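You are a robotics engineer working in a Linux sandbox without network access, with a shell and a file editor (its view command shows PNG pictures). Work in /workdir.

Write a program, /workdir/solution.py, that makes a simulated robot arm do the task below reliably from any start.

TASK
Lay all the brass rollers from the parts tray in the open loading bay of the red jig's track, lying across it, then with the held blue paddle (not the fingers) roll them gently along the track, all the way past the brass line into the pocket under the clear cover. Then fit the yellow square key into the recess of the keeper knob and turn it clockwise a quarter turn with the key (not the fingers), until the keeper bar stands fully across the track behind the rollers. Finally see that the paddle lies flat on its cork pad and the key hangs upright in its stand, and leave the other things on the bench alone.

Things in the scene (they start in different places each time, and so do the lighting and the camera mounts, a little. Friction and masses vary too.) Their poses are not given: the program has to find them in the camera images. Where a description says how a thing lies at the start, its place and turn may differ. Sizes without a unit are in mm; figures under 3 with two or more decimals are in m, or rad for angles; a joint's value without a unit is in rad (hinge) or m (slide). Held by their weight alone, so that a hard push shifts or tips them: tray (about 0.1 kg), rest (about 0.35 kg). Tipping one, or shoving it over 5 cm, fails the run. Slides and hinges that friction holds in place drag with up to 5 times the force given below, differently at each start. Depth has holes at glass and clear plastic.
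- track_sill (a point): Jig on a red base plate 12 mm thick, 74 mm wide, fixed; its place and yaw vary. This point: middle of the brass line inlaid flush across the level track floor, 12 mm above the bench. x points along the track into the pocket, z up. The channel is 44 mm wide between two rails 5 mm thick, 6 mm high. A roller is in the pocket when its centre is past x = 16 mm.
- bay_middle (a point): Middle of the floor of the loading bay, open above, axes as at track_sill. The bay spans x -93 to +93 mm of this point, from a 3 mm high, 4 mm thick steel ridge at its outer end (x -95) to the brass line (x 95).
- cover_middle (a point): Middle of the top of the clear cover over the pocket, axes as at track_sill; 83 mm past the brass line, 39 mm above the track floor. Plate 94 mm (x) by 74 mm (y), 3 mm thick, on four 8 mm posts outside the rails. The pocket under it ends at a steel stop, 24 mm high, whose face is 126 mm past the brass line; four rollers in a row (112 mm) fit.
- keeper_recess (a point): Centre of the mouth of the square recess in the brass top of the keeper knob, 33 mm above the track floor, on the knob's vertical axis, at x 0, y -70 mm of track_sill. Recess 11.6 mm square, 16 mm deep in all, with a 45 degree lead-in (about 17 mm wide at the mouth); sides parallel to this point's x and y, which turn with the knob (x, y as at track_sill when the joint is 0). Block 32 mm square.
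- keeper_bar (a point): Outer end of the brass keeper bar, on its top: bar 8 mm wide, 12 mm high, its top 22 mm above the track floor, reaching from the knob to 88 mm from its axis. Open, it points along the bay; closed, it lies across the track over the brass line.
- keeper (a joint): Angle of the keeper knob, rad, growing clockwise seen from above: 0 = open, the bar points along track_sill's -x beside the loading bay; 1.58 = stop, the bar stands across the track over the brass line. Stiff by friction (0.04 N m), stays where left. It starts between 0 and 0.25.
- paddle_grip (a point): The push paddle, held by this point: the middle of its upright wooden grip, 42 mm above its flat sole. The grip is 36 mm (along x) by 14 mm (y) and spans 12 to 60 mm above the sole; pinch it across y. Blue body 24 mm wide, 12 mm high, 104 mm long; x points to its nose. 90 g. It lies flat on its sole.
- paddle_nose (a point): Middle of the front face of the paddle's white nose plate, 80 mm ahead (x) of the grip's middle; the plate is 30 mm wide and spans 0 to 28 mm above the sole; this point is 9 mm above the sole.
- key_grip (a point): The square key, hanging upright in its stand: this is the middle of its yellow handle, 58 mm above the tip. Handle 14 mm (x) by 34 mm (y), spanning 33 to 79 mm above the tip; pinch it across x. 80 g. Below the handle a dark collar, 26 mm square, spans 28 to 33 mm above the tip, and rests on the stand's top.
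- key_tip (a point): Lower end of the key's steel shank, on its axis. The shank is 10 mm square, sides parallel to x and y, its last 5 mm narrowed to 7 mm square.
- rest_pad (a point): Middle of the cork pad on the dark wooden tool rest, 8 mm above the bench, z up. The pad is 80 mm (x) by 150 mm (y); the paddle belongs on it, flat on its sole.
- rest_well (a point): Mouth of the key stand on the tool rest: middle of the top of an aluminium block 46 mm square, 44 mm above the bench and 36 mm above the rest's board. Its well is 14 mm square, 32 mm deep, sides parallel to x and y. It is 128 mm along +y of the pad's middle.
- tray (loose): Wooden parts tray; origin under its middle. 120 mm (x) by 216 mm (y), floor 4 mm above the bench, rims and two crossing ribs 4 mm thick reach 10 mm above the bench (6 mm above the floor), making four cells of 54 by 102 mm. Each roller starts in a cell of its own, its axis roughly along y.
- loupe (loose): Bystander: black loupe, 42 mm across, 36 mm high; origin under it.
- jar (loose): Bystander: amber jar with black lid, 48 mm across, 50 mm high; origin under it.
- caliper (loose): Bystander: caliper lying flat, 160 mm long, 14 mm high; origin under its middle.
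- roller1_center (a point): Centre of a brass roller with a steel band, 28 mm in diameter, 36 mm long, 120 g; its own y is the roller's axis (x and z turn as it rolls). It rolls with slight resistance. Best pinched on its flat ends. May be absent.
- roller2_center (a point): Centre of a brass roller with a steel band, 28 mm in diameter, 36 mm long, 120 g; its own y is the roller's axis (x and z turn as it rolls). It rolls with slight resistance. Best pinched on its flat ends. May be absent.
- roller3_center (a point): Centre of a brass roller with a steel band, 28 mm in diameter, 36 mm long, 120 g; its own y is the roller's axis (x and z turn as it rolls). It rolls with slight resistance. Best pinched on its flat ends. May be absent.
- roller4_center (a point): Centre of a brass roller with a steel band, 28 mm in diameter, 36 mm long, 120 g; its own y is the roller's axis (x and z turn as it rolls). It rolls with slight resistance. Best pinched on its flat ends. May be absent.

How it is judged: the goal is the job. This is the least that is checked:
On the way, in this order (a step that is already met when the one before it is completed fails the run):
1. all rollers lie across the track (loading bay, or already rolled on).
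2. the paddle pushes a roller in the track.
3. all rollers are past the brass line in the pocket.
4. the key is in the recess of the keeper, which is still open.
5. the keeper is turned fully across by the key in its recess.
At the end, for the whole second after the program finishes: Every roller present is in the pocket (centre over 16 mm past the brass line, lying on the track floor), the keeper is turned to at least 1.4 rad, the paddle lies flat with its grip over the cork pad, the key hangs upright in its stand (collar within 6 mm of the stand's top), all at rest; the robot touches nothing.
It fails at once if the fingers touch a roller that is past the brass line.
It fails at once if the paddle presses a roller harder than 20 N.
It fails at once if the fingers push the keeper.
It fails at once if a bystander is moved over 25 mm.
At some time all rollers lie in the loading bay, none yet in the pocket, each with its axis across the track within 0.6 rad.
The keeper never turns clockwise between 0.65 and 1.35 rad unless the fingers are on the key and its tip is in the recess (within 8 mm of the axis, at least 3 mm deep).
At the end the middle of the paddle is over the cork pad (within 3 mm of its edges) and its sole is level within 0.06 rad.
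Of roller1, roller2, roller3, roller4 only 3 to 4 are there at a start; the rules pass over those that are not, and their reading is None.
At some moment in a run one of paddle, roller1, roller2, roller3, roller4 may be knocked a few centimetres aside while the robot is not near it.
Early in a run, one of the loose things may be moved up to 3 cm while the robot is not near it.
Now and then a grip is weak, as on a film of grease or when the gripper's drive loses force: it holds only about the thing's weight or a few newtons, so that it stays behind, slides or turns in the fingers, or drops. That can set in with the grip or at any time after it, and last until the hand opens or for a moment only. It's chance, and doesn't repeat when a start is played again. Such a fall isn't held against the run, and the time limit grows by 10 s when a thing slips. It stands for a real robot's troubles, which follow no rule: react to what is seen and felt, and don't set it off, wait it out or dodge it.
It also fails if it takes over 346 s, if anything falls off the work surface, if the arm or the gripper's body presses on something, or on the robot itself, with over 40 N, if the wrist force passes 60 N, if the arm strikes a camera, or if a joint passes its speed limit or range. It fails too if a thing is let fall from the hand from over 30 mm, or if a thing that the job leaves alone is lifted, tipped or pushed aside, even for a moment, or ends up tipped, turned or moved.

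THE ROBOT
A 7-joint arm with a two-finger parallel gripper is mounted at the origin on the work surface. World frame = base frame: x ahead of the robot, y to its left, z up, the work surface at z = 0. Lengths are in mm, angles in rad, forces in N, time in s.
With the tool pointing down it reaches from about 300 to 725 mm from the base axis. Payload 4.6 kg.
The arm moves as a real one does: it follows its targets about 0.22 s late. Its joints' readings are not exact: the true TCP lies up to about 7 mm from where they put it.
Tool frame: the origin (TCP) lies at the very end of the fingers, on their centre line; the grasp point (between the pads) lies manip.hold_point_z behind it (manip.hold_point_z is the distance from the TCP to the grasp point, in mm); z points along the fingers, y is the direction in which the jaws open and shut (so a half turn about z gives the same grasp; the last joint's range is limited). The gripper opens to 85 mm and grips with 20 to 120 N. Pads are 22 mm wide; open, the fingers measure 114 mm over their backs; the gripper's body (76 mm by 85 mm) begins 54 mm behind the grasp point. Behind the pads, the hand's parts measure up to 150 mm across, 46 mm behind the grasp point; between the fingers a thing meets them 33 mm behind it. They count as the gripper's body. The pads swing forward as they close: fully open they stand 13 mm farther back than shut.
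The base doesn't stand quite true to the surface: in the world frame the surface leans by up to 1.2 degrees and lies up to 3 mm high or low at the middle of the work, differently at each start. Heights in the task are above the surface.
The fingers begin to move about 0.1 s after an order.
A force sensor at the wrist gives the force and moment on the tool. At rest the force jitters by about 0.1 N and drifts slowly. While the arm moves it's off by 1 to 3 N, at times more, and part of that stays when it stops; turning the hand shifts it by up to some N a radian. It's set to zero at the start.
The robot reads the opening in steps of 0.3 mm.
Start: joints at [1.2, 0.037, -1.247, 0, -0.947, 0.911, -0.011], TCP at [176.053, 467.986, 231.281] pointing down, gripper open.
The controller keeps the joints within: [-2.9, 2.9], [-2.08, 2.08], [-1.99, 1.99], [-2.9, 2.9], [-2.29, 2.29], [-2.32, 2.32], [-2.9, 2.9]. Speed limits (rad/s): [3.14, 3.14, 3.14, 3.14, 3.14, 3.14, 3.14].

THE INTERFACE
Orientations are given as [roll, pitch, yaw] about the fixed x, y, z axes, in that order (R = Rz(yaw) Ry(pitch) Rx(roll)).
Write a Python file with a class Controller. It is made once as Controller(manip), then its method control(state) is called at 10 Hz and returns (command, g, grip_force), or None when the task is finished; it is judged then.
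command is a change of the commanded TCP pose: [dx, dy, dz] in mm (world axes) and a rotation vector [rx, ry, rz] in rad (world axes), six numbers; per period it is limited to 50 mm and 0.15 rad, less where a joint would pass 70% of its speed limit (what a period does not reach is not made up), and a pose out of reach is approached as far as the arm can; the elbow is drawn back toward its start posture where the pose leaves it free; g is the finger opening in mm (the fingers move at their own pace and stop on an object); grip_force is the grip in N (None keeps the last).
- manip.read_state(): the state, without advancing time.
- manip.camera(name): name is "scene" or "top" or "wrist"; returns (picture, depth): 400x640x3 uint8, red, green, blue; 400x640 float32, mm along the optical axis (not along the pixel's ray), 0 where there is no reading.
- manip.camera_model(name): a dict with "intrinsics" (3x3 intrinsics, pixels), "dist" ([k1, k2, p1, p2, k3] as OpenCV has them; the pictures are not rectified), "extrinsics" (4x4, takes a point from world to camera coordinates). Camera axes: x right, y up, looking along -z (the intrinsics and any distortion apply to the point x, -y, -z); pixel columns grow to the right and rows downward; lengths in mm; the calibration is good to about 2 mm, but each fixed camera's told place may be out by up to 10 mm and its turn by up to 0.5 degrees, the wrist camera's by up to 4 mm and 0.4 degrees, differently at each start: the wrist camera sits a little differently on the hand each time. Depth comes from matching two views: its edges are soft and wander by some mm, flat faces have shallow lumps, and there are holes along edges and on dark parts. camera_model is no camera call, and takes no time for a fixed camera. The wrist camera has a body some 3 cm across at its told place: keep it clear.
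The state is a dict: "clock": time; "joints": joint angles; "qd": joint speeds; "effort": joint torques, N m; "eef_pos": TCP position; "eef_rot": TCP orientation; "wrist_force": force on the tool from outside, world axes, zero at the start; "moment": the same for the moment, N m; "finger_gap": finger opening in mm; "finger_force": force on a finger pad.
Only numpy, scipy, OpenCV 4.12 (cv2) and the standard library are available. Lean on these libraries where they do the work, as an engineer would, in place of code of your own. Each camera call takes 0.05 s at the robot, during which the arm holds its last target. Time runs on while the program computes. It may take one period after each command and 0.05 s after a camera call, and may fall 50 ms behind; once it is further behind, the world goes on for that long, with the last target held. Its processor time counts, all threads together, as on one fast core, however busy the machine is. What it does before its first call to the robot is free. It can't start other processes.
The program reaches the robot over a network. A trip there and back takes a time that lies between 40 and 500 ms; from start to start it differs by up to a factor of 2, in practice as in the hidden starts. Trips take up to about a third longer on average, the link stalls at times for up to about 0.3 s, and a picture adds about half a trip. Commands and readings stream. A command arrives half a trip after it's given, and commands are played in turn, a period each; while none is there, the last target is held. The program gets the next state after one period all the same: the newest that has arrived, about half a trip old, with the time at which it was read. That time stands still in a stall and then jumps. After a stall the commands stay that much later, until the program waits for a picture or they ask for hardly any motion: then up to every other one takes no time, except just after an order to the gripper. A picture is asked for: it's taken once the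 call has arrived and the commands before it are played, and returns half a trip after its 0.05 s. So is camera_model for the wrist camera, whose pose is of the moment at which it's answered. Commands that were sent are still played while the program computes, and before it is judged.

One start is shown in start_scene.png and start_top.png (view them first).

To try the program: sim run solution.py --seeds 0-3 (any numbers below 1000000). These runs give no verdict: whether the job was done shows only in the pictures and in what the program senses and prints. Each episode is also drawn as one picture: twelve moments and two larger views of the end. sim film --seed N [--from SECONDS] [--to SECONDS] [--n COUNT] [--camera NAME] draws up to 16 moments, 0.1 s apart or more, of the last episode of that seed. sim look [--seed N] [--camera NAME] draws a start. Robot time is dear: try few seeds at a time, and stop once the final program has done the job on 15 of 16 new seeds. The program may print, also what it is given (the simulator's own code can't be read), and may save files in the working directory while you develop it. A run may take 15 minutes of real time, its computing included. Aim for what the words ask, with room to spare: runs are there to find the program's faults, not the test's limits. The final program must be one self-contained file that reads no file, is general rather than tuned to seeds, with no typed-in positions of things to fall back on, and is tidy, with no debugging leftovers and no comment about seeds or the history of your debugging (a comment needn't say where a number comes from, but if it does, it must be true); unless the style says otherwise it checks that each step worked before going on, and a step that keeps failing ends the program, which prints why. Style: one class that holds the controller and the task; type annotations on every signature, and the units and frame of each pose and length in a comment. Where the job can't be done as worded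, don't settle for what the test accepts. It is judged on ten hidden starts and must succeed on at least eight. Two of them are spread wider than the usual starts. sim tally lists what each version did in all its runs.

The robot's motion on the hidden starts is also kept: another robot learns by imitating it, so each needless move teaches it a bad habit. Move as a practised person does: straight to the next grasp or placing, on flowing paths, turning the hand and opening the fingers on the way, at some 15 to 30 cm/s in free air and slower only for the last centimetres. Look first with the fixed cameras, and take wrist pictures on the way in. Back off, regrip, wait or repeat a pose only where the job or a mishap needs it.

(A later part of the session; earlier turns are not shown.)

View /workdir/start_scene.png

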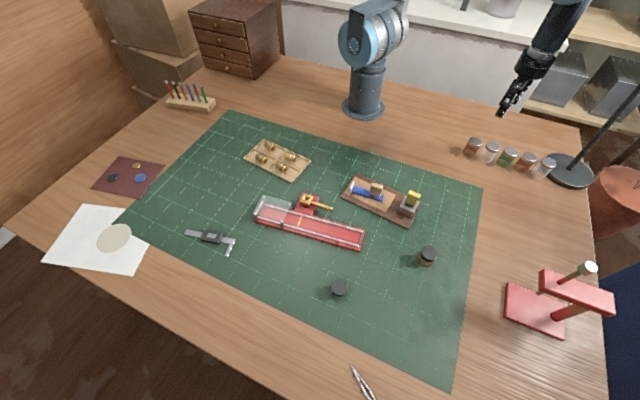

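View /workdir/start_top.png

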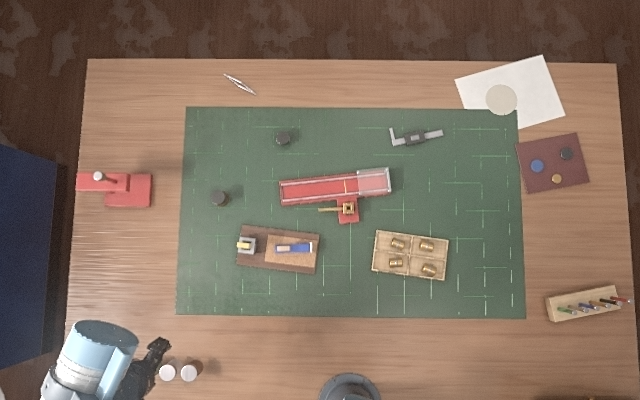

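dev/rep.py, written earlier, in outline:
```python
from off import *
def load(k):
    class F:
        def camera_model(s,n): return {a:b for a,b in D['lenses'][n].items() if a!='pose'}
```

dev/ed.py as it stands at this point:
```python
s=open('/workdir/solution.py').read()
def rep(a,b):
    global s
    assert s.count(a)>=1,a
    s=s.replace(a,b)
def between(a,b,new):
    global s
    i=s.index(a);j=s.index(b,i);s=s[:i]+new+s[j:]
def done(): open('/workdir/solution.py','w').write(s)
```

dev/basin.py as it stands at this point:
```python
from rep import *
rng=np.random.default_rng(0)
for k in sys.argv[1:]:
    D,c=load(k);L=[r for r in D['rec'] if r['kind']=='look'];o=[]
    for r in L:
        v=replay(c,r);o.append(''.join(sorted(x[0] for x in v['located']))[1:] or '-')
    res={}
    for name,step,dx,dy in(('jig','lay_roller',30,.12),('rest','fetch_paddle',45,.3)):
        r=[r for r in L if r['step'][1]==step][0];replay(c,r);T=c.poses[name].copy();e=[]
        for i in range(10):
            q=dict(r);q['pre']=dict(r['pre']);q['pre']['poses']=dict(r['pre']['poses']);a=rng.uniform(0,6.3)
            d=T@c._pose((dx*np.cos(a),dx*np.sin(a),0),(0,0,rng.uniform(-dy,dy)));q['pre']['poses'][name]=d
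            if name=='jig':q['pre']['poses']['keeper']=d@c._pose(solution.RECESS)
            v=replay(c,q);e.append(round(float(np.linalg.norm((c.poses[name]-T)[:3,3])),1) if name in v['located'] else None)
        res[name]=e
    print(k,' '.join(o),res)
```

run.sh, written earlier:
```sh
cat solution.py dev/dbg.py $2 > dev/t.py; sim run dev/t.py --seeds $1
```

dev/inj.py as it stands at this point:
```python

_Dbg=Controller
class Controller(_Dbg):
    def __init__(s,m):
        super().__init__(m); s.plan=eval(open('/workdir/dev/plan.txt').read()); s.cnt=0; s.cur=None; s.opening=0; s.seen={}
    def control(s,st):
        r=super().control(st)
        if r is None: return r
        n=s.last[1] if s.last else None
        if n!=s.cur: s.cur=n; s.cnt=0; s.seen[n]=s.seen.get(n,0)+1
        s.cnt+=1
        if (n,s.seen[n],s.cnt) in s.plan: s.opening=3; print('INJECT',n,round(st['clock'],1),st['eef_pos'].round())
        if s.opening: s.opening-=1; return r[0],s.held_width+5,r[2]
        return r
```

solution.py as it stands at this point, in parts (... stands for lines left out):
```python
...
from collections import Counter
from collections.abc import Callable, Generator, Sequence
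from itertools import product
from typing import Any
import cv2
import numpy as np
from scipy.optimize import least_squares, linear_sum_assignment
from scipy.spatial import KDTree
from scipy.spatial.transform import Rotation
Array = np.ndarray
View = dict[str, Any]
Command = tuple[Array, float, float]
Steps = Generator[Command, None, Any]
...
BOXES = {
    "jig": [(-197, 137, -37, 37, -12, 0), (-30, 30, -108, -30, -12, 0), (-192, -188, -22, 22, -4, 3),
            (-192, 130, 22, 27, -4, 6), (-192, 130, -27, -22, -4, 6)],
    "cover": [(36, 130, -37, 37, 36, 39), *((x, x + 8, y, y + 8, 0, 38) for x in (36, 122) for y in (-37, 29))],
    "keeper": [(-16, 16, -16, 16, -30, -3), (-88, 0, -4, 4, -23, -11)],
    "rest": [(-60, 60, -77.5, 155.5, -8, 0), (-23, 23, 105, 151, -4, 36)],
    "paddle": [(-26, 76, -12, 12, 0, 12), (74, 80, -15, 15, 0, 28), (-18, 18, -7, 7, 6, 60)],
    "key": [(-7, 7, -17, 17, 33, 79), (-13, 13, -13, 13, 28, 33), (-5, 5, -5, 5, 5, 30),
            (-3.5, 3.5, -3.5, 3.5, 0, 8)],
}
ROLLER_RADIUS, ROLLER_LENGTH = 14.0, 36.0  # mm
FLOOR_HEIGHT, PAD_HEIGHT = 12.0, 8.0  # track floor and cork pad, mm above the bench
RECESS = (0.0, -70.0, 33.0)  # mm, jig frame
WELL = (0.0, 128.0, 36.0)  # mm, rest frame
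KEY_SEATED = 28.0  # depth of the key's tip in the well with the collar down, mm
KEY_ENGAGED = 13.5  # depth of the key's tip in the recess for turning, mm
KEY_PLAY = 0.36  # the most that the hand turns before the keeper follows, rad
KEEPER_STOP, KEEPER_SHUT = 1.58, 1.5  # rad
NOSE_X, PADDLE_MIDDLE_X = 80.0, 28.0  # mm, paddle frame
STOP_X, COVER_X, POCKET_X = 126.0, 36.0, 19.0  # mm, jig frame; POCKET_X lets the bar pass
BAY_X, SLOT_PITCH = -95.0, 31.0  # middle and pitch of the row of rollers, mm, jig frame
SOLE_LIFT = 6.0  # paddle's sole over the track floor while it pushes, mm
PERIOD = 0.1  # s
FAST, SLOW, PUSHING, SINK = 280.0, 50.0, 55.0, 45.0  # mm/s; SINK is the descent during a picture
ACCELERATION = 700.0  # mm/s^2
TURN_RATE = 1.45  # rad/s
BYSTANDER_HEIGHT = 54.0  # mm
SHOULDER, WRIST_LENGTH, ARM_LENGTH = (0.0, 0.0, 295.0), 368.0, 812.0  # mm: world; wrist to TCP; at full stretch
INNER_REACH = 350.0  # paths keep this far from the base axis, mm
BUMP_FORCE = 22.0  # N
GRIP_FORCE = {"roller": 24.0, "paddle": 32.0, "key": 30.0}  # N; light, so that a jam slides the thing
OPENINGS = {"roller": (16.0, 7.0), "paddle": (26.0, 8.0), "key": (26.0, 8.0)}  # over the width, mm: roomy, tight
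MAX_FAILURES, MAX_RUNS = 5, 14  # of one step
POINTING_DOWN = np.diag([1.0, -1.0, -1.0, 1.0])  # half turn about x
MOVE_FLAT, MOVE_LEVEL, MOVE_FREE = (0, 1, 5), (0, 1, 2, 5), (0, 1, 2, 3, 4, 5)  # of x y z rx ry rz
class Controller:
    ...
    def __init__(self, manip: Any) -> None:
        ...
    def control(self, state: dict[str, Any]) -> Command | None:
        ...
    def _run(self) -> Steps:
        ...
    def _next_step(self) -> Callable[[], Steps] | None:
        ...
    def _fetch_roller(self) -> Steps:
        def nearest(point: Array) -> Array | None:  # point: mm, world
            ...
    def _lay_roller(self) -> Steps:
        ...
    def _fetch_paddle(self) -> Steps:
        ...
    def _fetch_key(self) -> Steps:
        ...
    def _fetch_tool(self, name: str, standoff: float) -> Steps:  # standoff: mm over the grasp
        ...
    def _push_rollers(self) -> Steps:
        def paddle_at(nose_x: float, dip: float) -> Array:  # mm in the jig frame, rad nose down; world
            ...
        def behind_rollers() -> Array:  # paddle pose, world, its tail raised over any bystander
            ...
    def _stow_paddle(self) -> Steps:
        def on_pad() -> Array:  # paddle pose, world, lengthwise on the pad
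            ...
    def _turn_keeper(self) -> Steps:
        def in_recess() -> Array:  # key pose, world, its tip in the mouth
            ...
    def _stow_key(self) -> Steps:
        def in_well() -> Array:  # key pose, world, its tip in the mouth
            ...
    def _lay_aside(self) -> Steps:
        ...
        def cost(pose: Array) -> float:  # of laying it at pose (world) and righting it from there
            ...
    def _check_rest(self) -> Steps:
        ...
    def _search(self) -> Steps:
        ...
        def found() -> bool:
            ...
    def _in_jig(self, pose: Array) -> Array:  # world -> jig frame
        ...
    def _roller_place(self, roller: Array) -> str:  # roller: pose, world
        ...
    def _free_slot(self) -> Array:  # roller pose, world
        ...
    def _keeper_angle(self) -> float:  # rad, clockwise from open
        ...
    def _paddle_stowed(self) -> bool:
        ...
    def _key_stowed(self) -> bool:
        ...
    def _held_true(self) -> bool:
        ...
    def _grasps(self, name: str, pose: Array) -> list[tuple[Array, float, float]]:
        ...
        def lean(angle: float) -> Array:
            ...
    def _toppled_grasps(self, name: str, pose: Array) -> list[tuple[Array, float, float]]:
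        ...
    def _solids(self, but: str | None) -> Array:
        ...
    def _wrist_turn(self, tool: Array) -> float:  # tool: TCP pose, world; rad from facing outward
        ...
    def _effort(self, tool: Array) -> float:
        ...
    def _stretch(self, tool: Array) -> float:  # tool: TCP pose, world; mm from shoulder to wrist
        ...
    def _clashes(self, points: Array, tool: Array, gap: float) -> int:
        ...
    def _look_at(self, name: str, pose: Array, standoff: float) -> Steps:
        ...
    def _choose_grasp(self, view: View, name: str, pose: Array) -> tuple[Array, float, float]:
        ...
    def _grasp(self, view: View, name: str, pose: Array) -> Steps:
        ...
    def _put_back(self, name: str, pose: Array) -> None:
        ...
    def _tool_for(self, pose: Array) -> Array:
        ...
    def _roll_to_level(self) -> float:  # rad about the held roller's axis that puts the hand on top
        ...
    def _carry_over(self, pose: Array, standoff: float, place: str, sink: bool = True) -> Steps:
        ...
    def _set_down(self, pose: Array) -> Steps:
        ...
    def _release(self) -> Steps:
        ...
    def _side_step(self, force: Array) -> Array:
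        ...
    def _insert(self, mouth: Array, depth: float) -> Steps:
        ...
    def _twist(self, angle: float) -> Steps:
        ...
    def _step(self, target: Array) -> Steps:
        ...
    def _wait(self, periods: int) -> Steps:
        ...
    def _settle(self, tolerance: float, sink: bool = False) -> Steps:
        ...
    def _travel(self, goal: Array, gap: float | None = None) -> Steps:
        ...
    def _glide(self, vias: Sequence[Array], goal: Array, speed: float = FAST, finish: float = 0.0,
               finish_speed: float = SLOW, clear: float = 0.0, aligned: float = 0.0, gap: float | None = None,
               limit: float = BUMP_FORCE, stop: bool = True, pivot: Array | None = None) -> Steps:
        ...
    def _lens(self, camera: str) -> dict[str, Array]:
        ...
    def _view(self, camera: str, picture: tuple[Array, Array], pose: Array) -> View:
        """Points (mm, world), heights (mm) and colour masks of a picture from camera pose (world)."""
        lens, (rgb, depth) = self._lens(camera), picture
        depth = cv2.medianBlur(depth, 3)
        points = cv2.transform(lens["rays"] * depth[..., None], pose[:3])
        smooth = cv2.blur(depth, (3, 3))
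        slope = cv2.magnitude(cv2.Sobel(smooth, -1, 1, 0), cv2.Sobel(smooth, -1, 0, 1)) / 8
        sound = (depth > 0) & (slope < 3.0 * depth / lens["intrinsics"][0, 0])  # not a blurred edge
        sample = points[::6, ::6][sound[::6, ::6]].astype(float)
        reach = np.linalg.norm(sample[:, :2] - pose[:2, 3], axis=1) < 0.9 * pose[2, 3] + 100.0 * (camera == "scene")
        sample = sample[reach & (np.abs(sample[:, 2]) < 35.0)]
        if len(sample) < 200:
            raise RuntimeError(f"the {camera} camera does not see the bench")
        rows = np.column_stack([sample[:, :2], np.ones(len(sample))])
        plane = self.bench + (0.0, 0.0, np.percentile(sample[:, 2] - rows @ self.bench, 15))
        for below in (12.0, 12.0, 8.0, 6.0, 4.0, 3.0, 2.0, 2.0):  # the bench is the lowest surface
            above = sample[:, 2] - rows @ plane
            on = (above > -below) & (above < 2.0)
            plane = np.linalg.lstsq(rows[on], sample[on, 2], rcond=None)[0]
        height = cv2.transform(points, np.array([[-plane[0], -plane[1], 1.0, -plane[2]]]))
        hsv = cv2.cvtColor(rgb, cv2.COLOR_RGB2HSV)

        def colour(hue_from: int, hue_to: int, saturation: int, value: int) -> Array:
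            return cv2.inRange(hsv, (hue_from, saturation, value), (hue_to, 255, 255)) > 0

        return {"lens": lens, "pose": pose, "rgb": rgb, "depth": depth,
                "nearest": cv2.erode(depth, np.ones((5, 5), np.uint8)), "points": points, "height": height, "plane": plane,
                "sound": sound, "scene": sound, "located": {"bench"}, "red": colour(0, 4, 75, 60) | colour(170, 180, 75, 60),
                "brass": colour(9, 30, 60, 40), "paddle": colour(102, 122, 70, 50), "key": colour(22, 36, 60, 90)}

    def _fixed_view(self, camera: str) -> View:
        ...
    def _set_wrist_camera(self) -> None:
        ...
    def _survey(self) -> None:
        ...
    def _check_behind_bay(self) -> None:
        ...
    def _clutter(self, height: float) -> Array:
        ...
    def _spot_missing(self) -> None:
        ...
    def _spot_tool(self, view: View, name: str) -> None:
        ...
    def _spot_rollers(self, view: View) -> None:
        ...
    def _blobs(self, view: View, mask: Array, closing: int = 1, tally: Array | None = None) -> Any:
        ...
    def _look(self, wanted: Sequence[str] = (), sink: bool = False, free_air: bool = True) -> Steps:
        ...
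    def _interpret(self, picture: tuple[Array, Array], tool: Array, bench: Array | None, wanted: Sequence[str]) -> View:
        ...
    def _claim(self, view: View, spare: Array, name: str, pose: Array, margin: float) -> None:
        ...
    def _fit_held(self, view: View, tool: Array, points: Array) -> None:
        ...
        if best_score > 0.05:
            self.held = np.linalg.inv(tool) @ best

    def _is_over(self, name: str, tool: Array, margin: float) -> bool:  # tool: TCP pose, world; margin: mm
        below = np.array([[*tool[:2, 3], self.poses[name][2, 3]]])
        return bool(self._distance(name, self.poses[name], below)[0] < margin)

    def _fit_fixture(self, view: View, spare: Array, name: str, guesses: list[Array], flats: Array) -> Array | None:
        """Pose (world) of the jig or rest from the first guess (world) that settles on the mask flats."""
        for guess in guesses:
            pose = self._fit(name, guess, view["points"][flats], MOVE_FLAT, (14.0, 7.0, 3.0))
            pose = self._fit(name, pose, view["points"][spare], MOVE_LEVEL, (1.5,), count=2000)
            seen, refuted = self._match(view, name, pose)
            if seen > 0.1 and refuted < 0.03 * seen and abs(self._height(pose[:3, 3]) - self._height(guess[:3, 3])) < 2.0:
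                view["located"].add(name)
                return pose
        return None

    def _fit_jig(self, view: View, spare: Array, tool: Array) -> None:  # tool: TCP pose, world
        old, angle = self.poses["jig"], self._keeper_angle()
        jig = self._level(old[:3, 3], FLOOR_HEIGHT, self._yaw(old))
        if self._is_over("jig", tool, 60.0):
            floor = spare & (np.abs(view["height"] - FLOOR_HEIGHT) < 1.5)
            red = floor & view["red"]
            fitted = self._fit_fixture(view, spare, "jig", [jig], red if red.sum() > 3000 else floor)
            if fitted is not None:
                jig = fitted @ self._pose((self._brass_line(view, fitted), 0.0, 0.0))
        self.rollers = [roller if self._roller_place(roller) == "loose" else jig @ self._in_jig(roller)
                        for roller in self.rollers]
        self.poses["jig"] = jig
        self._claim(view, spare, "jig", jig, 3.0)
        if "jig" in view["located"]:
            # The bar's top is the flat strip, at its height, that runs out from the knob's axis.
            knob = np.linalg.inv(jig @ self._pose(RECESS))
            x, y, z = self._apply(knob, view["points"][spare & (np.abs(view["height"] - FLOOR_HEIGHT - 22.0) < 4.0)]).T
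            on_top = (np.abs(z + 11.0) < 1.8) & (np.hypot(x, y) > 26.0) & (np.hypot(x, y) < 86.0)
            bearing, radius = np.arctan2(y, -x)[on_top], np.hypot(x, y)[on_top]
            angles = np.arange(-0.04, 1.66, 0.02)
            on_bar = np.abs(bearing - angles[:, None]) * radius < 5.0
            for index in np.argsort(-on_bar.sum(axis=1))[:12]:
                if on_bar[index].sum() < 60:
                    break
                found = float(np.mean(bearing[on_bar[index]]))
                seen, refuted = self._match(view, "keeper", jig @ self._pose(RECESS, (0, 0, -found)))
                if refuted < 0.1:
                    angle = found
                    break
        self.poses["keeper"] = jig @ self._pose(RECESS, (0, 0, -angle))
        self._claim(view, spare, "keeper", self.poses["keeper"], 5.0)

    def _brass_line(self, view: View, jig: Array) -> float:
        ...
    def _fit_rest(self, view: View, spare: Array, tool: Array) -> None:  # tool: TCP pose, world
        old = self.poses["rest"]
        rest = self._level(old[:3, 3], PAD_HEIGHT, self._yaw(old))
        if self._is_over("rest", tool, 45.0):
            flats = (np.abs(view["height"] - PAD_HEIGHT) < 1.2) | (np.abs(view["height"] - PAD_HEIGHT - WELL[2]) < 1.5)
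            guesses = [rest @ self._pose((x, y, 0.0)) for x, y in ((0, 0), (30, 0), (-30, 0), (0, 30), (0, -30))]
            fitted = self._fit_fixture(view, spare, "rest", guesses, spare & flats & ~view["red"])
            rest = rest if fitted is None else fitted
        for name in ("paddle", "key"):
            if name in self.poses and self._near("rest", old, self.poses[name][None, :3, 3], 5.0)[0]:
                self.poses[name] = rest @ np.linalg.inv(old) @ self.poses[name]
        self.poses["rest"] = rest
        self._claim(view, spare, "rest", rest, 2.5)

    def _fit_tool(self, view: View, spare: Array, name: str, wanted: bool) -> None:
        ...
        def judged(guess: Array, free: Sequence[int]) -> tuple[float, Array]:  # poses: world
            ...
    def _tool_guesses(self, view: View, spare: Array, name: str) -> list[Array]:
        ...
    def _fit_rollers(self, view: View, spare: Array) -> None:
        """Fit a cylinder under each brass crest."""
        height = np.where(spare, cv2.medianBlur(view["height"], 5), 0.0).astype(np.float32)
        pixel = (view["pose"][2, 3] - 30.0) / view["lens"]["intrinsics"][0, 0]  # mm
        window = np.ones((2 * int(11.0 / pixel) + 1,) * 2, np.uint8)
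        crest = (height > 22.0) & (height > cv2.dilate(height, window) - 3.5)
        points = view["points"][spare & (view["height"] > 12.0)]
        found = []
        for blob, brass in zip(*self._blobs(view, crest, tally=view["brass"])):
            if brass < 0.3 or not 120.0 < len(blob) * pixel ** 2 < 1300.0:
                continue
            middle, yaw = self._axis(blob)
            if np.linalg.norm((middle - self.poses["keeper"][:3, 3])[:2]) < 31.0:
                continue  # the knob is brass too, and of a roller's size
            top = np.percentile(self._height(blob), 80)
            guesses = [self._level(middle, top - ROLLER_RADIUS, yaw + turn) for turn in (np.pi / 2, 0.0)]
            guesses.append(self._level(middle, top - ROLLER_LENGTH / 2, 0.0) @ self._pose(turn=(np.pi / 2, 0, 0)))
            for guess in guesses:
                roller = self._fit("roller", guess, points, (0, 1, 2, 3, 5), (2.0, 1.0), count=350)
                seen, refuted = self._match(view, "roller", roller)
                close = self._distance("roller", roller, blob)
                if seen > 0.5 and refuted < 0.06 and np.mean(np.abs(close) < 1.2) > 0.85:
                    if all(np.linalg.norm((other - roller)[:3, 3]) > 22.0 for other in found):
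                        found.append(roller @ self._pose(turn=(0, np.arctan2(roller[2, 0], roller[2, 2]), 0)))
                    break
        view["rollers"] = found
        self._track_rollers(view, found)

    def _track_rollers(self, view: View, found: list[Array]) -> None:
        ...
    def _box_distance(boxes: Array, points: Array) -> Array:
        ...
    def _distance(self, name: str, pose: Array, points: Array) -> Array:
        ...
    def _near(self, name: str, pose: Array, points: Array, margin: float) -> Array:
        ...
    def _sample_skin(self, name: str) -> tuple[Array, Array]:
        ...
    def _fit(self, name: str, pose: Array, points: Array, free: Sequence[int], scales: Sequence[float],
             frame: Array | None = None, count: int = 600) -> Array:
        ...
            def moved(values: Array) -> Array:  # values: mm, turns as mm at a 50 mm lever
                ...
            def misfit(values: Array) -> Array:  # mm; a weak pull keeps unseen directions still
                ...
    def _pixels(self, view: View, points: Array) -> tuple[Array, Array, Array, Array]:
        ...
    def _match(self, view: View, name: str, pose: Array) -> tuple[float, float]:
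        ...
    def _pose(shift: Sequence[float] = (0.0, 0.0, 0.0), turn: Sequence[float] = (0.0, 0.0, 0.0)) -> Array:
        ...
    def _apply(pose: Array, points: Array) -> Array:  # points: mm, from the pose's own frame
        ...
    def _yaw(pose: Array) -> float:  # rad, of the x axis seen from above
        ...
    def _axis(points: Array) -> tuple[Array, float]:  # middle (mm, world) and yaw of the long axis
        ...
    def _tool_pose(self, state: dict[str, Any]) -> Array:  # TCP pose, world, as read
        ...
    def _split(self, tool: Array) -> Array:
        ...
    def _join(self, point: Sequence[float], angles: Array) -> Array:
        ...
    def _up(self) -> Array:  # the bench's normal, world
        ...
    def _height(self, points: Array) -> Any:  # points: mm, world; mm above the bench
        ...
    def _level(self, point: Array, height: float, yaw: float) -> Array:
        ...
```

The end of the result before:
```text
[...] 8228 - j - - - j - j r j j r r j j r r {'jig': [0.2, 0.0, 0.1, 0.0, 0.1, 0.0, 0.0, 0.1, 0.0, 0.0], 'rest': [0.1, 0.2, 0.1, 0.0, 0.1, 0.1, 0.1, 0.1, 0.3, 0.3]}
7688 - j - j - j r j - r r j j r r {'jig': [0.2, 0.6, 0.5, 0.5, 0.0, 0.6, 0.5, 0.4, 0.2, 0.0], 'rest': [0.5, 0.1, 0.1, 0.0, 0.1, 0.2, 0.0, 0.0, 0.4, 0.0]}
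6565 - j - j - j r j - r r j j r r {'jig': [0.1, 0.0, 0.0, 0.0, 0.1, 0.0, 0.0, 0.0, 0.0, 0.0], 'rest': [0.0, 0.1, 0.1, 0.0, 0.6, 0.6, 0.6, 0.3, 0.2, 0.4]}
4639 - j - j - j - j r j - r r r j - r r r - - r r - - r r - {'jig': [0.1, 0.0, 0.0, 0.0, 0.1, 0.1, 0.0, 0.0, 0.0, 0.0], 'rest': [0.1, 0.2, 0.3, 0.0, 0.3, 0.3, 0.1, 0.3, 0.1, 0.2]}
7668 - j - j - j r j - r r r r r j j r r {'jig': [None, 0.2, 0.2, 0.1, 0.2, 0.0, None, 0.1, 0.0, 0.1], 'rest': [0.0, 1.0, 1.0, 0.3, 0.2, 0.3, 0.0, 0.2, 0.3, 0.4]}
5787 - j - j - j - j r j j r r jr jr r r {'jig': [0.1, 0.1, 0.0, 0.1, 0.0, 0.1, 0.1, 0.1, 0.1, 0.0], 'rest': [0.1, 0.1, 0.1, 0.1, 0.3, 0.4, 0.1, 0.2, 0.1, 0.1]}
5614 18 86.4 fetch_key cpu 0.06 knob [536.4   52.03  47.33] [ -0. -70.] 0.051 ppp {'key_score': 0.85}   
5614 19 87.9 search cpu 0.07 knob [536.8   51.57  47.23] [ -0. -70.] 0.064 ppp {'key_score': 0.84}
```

```bash
cd /workdir; cat > dev/sc.py <<'E'
from rep import *
for k in sys.argv[1:]:
    D,c=load(k);L=[r for r in D['rec'] if r['kind']=='look'];o=[]
    m=c._match
    def mm(v,n,p):
        x=m(v,n,p)
        if n in('jig','rest'):o.append('%s %.2f/%.3f/%.1f'%(n[0],*x,c._height(p[:3,3])-(12 if n=='jig' else 8)))
        return x
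    c._match=mm
    for r in L: v=replay(c,r)
    print(k,'  '.join(o))
E
python3 dev/sc.py 3861 7101 8228 7688 4639 7668 5787
```

```text
3861 j 0.34/0.004/-0.9  j 0.60/0.002/-1.0  j 0.49/0.002/-0.9  j 0.31/0.001/-0.9  r 0.62/0.000/-0.6  j 0.31/0.004/-1.0  r 0.70/0.089/-2.2  r 0.70/0.090/-2.2  r 0.64/0.085/-2.2  r 0.70/0.089/-2.2  r 0.70/0.086/-2.2  r 0.52/0.000/-0.6  j 0.06/0.002/-1.0  j 0.38/0.002/-0.9  r 0.39/0.001/-0.6  r 0.56/0.001/-0.7  j 0.57/0.000/-1.0  r 0.27/0.005/-1.1  r 0.70/0.004/-0.6  j 0.59/0.003/-0.9  j 0.26/0.001/-0.9  r 0.55/0.005/-0.7  r 0.75/0.001/-0.6
7101 j 0.38/0.007/-0.9  j 0.39/0.010/-0.9  j 0.32/0.002/-0.9  r 0.62/0.000/-0.6  j 0.14/0.003/-0.9  j 0.22/0.008/-0.9  r 0.48/0.000/-0.6  r 0.55/0.000/-0.6  j 0.57/0.001/-0.9  j 0.27/0.001/-1.0  r 0.54/0.004/-0.6  r 0.75/0.000/-0.5
8228 j 0.33/0.007/-0.9  j 0.39/0.012/-0.9  j 0.33/0.002/-0.9  j 0.22/0.003/-0.9  r 0.65/0.000/-0.6  j 0.10/0.000/-0.9  j 0.25/0.007/-0.9  r 0.49/0.000/-0.6  r 0.58/0.000/-0.7  j 0.54/0.011/-0.9  j 0.22/0.000/-0.9  r 0.54/0.004/-0.7  r 0.76/0.000/-0.6
7688 j 0.38/0.007/-0.9  j 0.40/0.007/-0.9  j 0.32/0.004/-0.8  r 0.69/0.000/-0.6  j 0.14/0.001/-0.8  j 0.23/0.008/-0.9  r 0.47/0.000/-0.6  r 0.54/0.000/-0.6  j 0.58/0.002/-0.9  j 0.26/0.001/-1.0  r 0.52/0.004/-0.7  r 0.74/0.000/-0.5
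4639 j 0.38/0.007/-0.9  j 0.39/0.006/-0.8  j 0.35/0.005/-0.8  j 0.25/0.001/-0.8  r 0.71/0.000/-0.5  j 0.12/0.002/-0.8  j 0.24/0.008/-0.9  r 0.50/0.003/-0.5  r 0.56/0.000/-0.5  r 0.68/0.002/-0.5  j 0.26/0.005/-0.9  j 0.25/0.008/-0.9  r 0.49/0.000/-0.5  r 0.56/0.001/-0.5  r 0.62/0.000/-0.4  r 0.73/0.007/-0.6  r 0.71/0.004/-0.6  r 0.72/0.002/-0.6  r 0.71/0.004/-0.6
7668 j 0.38/0.011/-1.0  j 0.36/0.010/-1.0  j 0.33/0.003/-1.0  r 0.64/0.001/-0.6  j 0.14/0.002/-1.0  j 0.21/0.009/-1.0  r 0.47/0.000/-0.6  r 0.43/0.001/-0.9  r 0.61/0.004/-0.6  r 0.50/0.010/-0.6  r 0.54/0.004/-0.7  j 0.58/0.008/-1.0  j 0.26/0.003/-1.0  r 0.54/0.006/-0.8  r 0.74/0.000/-0.7
5787 j 0.38/0.010/-0.8  j 0.40/0.006/-0.8  j 0.32/0.005/-0.8  j 0.22/0.001/-0.8  r 0.69/0.000/-0.5  j 0.12/0.000/-0.7  j 0.24/0.005/-0.8  r 0.50/0.000/-0.5  r 0.58/0.000/-0.6  j 0.55/0.002/-0.8  r 0.49/0.003/-0.7  j 0.22/0.001/-1.0  r 0.46/0.001/-0.5  r 0.55/0.004/-0.6  r 0.77/0.000/-0.6
```

```bash
cd /workdir; python3 - <<'E'
import sys;sys.path.insert(0,'dev')
from ed import *
rep("seen > 0.1 and refuted < 0.03 * seen and abs(self._height(pose[:3, 3]) - self._height(guess[:3, 3])) < 2.0","seen > 0.04 and refuted < 0.09 * seen and abs(self._height(pose[:3, 3]) - self._height(guess[:3, 3])) < 3.0")
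rep('''< 0.9 * pose[2, 3] + 100.0 * (camera == "scene")''','''< max(pose[2, 3], 280.0)''')
rep('''        for guess in guesses:
            pose = self._fit(name, guess, view["points"][flats]''','''        for x, y in ((0, 0), (25, 0), (-25, 0), (0, 25), (0, -25)):
            pose = self._fit(name, guess @ self._pose((x, y, 0.0)), view["points"][flats]''')
rep("name: str, guesses: list[Array], flats: Array)","name: str, guess: Array, flats: Array)")
rep("from the first guess (world) that settles on the mask flats.","near a guess (world), from its flat faces, the mask flats.")
rep('"jig", [jig], red','"jig", jig, red')
between("            guesses = [rest @ self._pose((x, y","            fitted = self._fit_fixture(view, spare, \"rest\"","")
rep('"rest", guesses, spare','"rest", rest, spare')
done()
E
python3 dev/basin.py 5614 3861 7101 8228 7668; python3 dev/off.py | cut -c1-60
cat > dev/slip.py <<'E'

_Dbg=Controller
class Controller(_Dbg):
    """first grasp of each kind is made askew, and the controller is left believing it is true"""
    def __init__(s,m):
        super().__init__(m); s.todo=eval(open('/workdir/dev/plan.txt').read()); s.true=None
    def _choose_grasp(s,view,name,pose):
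        tool,w,g=super()._choose_grasp(view,name,pose); s.true=None
        if s.todo.get(name):
            x,z,a=s.todo[name].pop(0); s.true=np.linalg.inv(tool)@pose
            G=s._pose((0,0,-18.7)); tool=tool@G@s._pose((x,0,-z),(0,a,0))@np.linalg.inv(G); s.real=np.linalg.inv(tool)@pose
        return tool,w,g
    def _grasp(s,view,name,pose):
        yield from super()._grasp(view,name,pose)
        if s.true is not None: s.held=s.true
    def _fit_held(s,*a):
        super()._fit_held(*a)
        if s.true is not None:
            d=np.linalg.inv(s.real)@s.held; print('held err',s.holding,d[:3,3].round(1),round(Rotation.from_matrix(d[:3,:3]).magnitude(),3))
E
echo "dict(roller=[(0,9,0),(7,4,0)],paddle=[(0,6,.55),(6,8,.12)],key=[(0,20,0),(3,5,.3),(2,8,.1)])" > dev/plan.txt; sh run.sh 21 dev/slip.py;  echo "dict(roller=[],paddle=[(0,16,-.4),(0,0,-.15)],key=[(0,9,-.15)])" > dev/plan.txt; sh run.sh 22 dev/slip.py
```

```text
5614 - j j - j j - j r j - - r r j j r r jr jr - - jr jr - - jr jr - {'jig': [0.0, 0.1, 0.0, 0.0, 0.0, 0.0, 0.0, 0.0, 0.0, 0.1], 'rest': [0.7, 0.0, 0.0, 0.3, 0.0, 0.0, 0.4, 0.0, 0.0, 0.3]}
3861 - - j - j j j r j - - r r j j r r j - - r r j j r r {'jig': [0.0, 0.0, 0.1, 0.1, 0.1, 0.0, 0.0, 0.1, 0.1, 0.1], 'rest': [0.0, 0.3, 0.1, 0.3, 0.0, 0.1, 0.1, 0.2, 0.0, 0.1]}
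7101 - j - j - j r j j r r j j r r {'jig': [0.1, 0.0, 0.1, 0.1, 0.0, 0.1, 0.0, 0.0, 0.0, 0.1], 'rest': [0.0, 0.2, 0.6, 0.0, 0.5, 0.4, 0.4, 0.4, 0.1, 0.1]}
8228 - j - j - j - j r j j r r j j r r {'jig': [0.2, 0.0, 0.2, 0.2, 0.3, 0.3, 0.2, 0.2, 0.3, 0.2], 'rest': [0.2, 0.7, 0.6, 0.6, 0.6, 0.7, 0.6, 0.6, 0.7, 0.2]}
7668 - j - j - j r j j r r r r r j j r r {'jig': [0.0, 0.1, 0.0, 0.0, 0.0, 0.0, 0.0, 0.2, 0.1, 0.0], 'rest': [0.4, 0.2, 0.2, 0.3, 0.2, 0.2, 0.0, 0.1, 0.0, 1.1]}
0.36 [ 2.44  3.12 -0.89] 3 [671.8  -61.71] -1.74 [array([-33
0.36 [-0.53  0.46  2.06] 3 [664.87 -38.94] -1.58 [array([-28
0.35 [ 1.86 -0.47  1.75] 4 [699.99  13.3 ] -1.51 [array([-16
0.35 [0.75 0.24 4.63] 3 [685.89  -2.61] -1.75 [array([-265.,
0.36 [1.5  2.4  0.42] 3 [601.53  47.74] -1.78 [array([-199.,
0.35 [-0.8   0.71  2.06] 4 [681.21  52.22] -1.72 [array([-33
0.34 [-1.39  0.58  2.76] 3 [700.19  24.15] -1.75 [array([-28
0.36 [2.41 0.16 4.02] 3 [684.89  48.96] -1.76 [array([-187.,
0.34 [-0.93  4.27  3.36] 3 [624.36  -3.43] -1.75 [array([-23
0.35 [1.8  2.92 1.71] 4 [673.71 -21.69] -1.63 [array([-253.,
0.35 [-3.02  3.55 -0.46] 4 [666.32  26.44] -1.6 [array([-191
0.36 [-0.25 -1.37  3.92] 3 [664.2   67.66] -1.67 [array([-22
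0.35 [-2.31  1.3   3.65] 3 [688.67 -10.24] -1.68 [array([-26
0.36 [ 3.93 -0.61 -1.26] 4 [661.23 -38.34] -1.77 [array([-28
0.37 [ 1.68 -0.1  -0.04] 4 [667.7    9.33] -1.57 [array([-20
0.35 [2.3  1.31 3.26] 4 [632.8    3.86] -1.67 [array([-232.,
seed 21: ran (100.96 s, 1.67 s of it while the program computed)
  peaks (forces smoothed over 0.04 s; joint_speed as a share of its limit): {'wrist_N': 13.04, 'joint_speed': 0.44}
  printed:
    log 6419
    held err roller [ 1.   0.  -0.8] 0.0
    held err roller [ 0.8  0.  -1.2] 0.0
    held err paddle [-2.8 -0.  -0.8] 0.003
    held err paddle [-3.1 -0.  -0.8] 0.005
    held err paddle [-0.2 -0.  -0.6] 0.002
    held err paddle [ 0.8 -0.  -0.7] 0.005
    held err paddle [-0.5 -0.  -0.5] 0.001
    held err key [0.  0.5 0.1] 0.003
    held err key [-0.   0.1  0.1] 0.002
    held err key [0.  2.6 0.2] 0.007
    held err key [0.  2.8 0.2] 0.009
    83.2 s, turn keeper: the key slipped out of the fingers
    Done: rollers in the pocket, keeper shut, paddle and key put away
seed 21 drawn, picture: /workdir/pics/film_38_21.png
1 run
seed 22: ran (89.65 s, 0.59 s of it while the program computed)
  peaks (forces smoothed over 0.04 s; joint_speed as a share of its limit): {'wrist_N': 13.24, 'joint_speed': 0.47}
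  printed:
    log 8014
    held err paddle [ 0.6 -0.  -1.7] 0.003
    held err paddle [-3.2 -0.  -3. ] 0.069
    held err paddle [-4.9  0.  -2.4] 0.119
    held err paddle [-4.8  0.  -2.4] 0.118
    held err paddle [-4.9  0.  -2.3] 0.12
    held err key [-0.  -0.5  0.3] 0.003
    held err key [ 0.  -1.8  0.2] 0.014
    held err key [ 0.  -0.6  0.3] 0.001
    Done: rollers in the pocket, keeper shut, paddle and key put away
seed 22 drawn, picture: /workdir/pics/film_39_22.png
1 run
```

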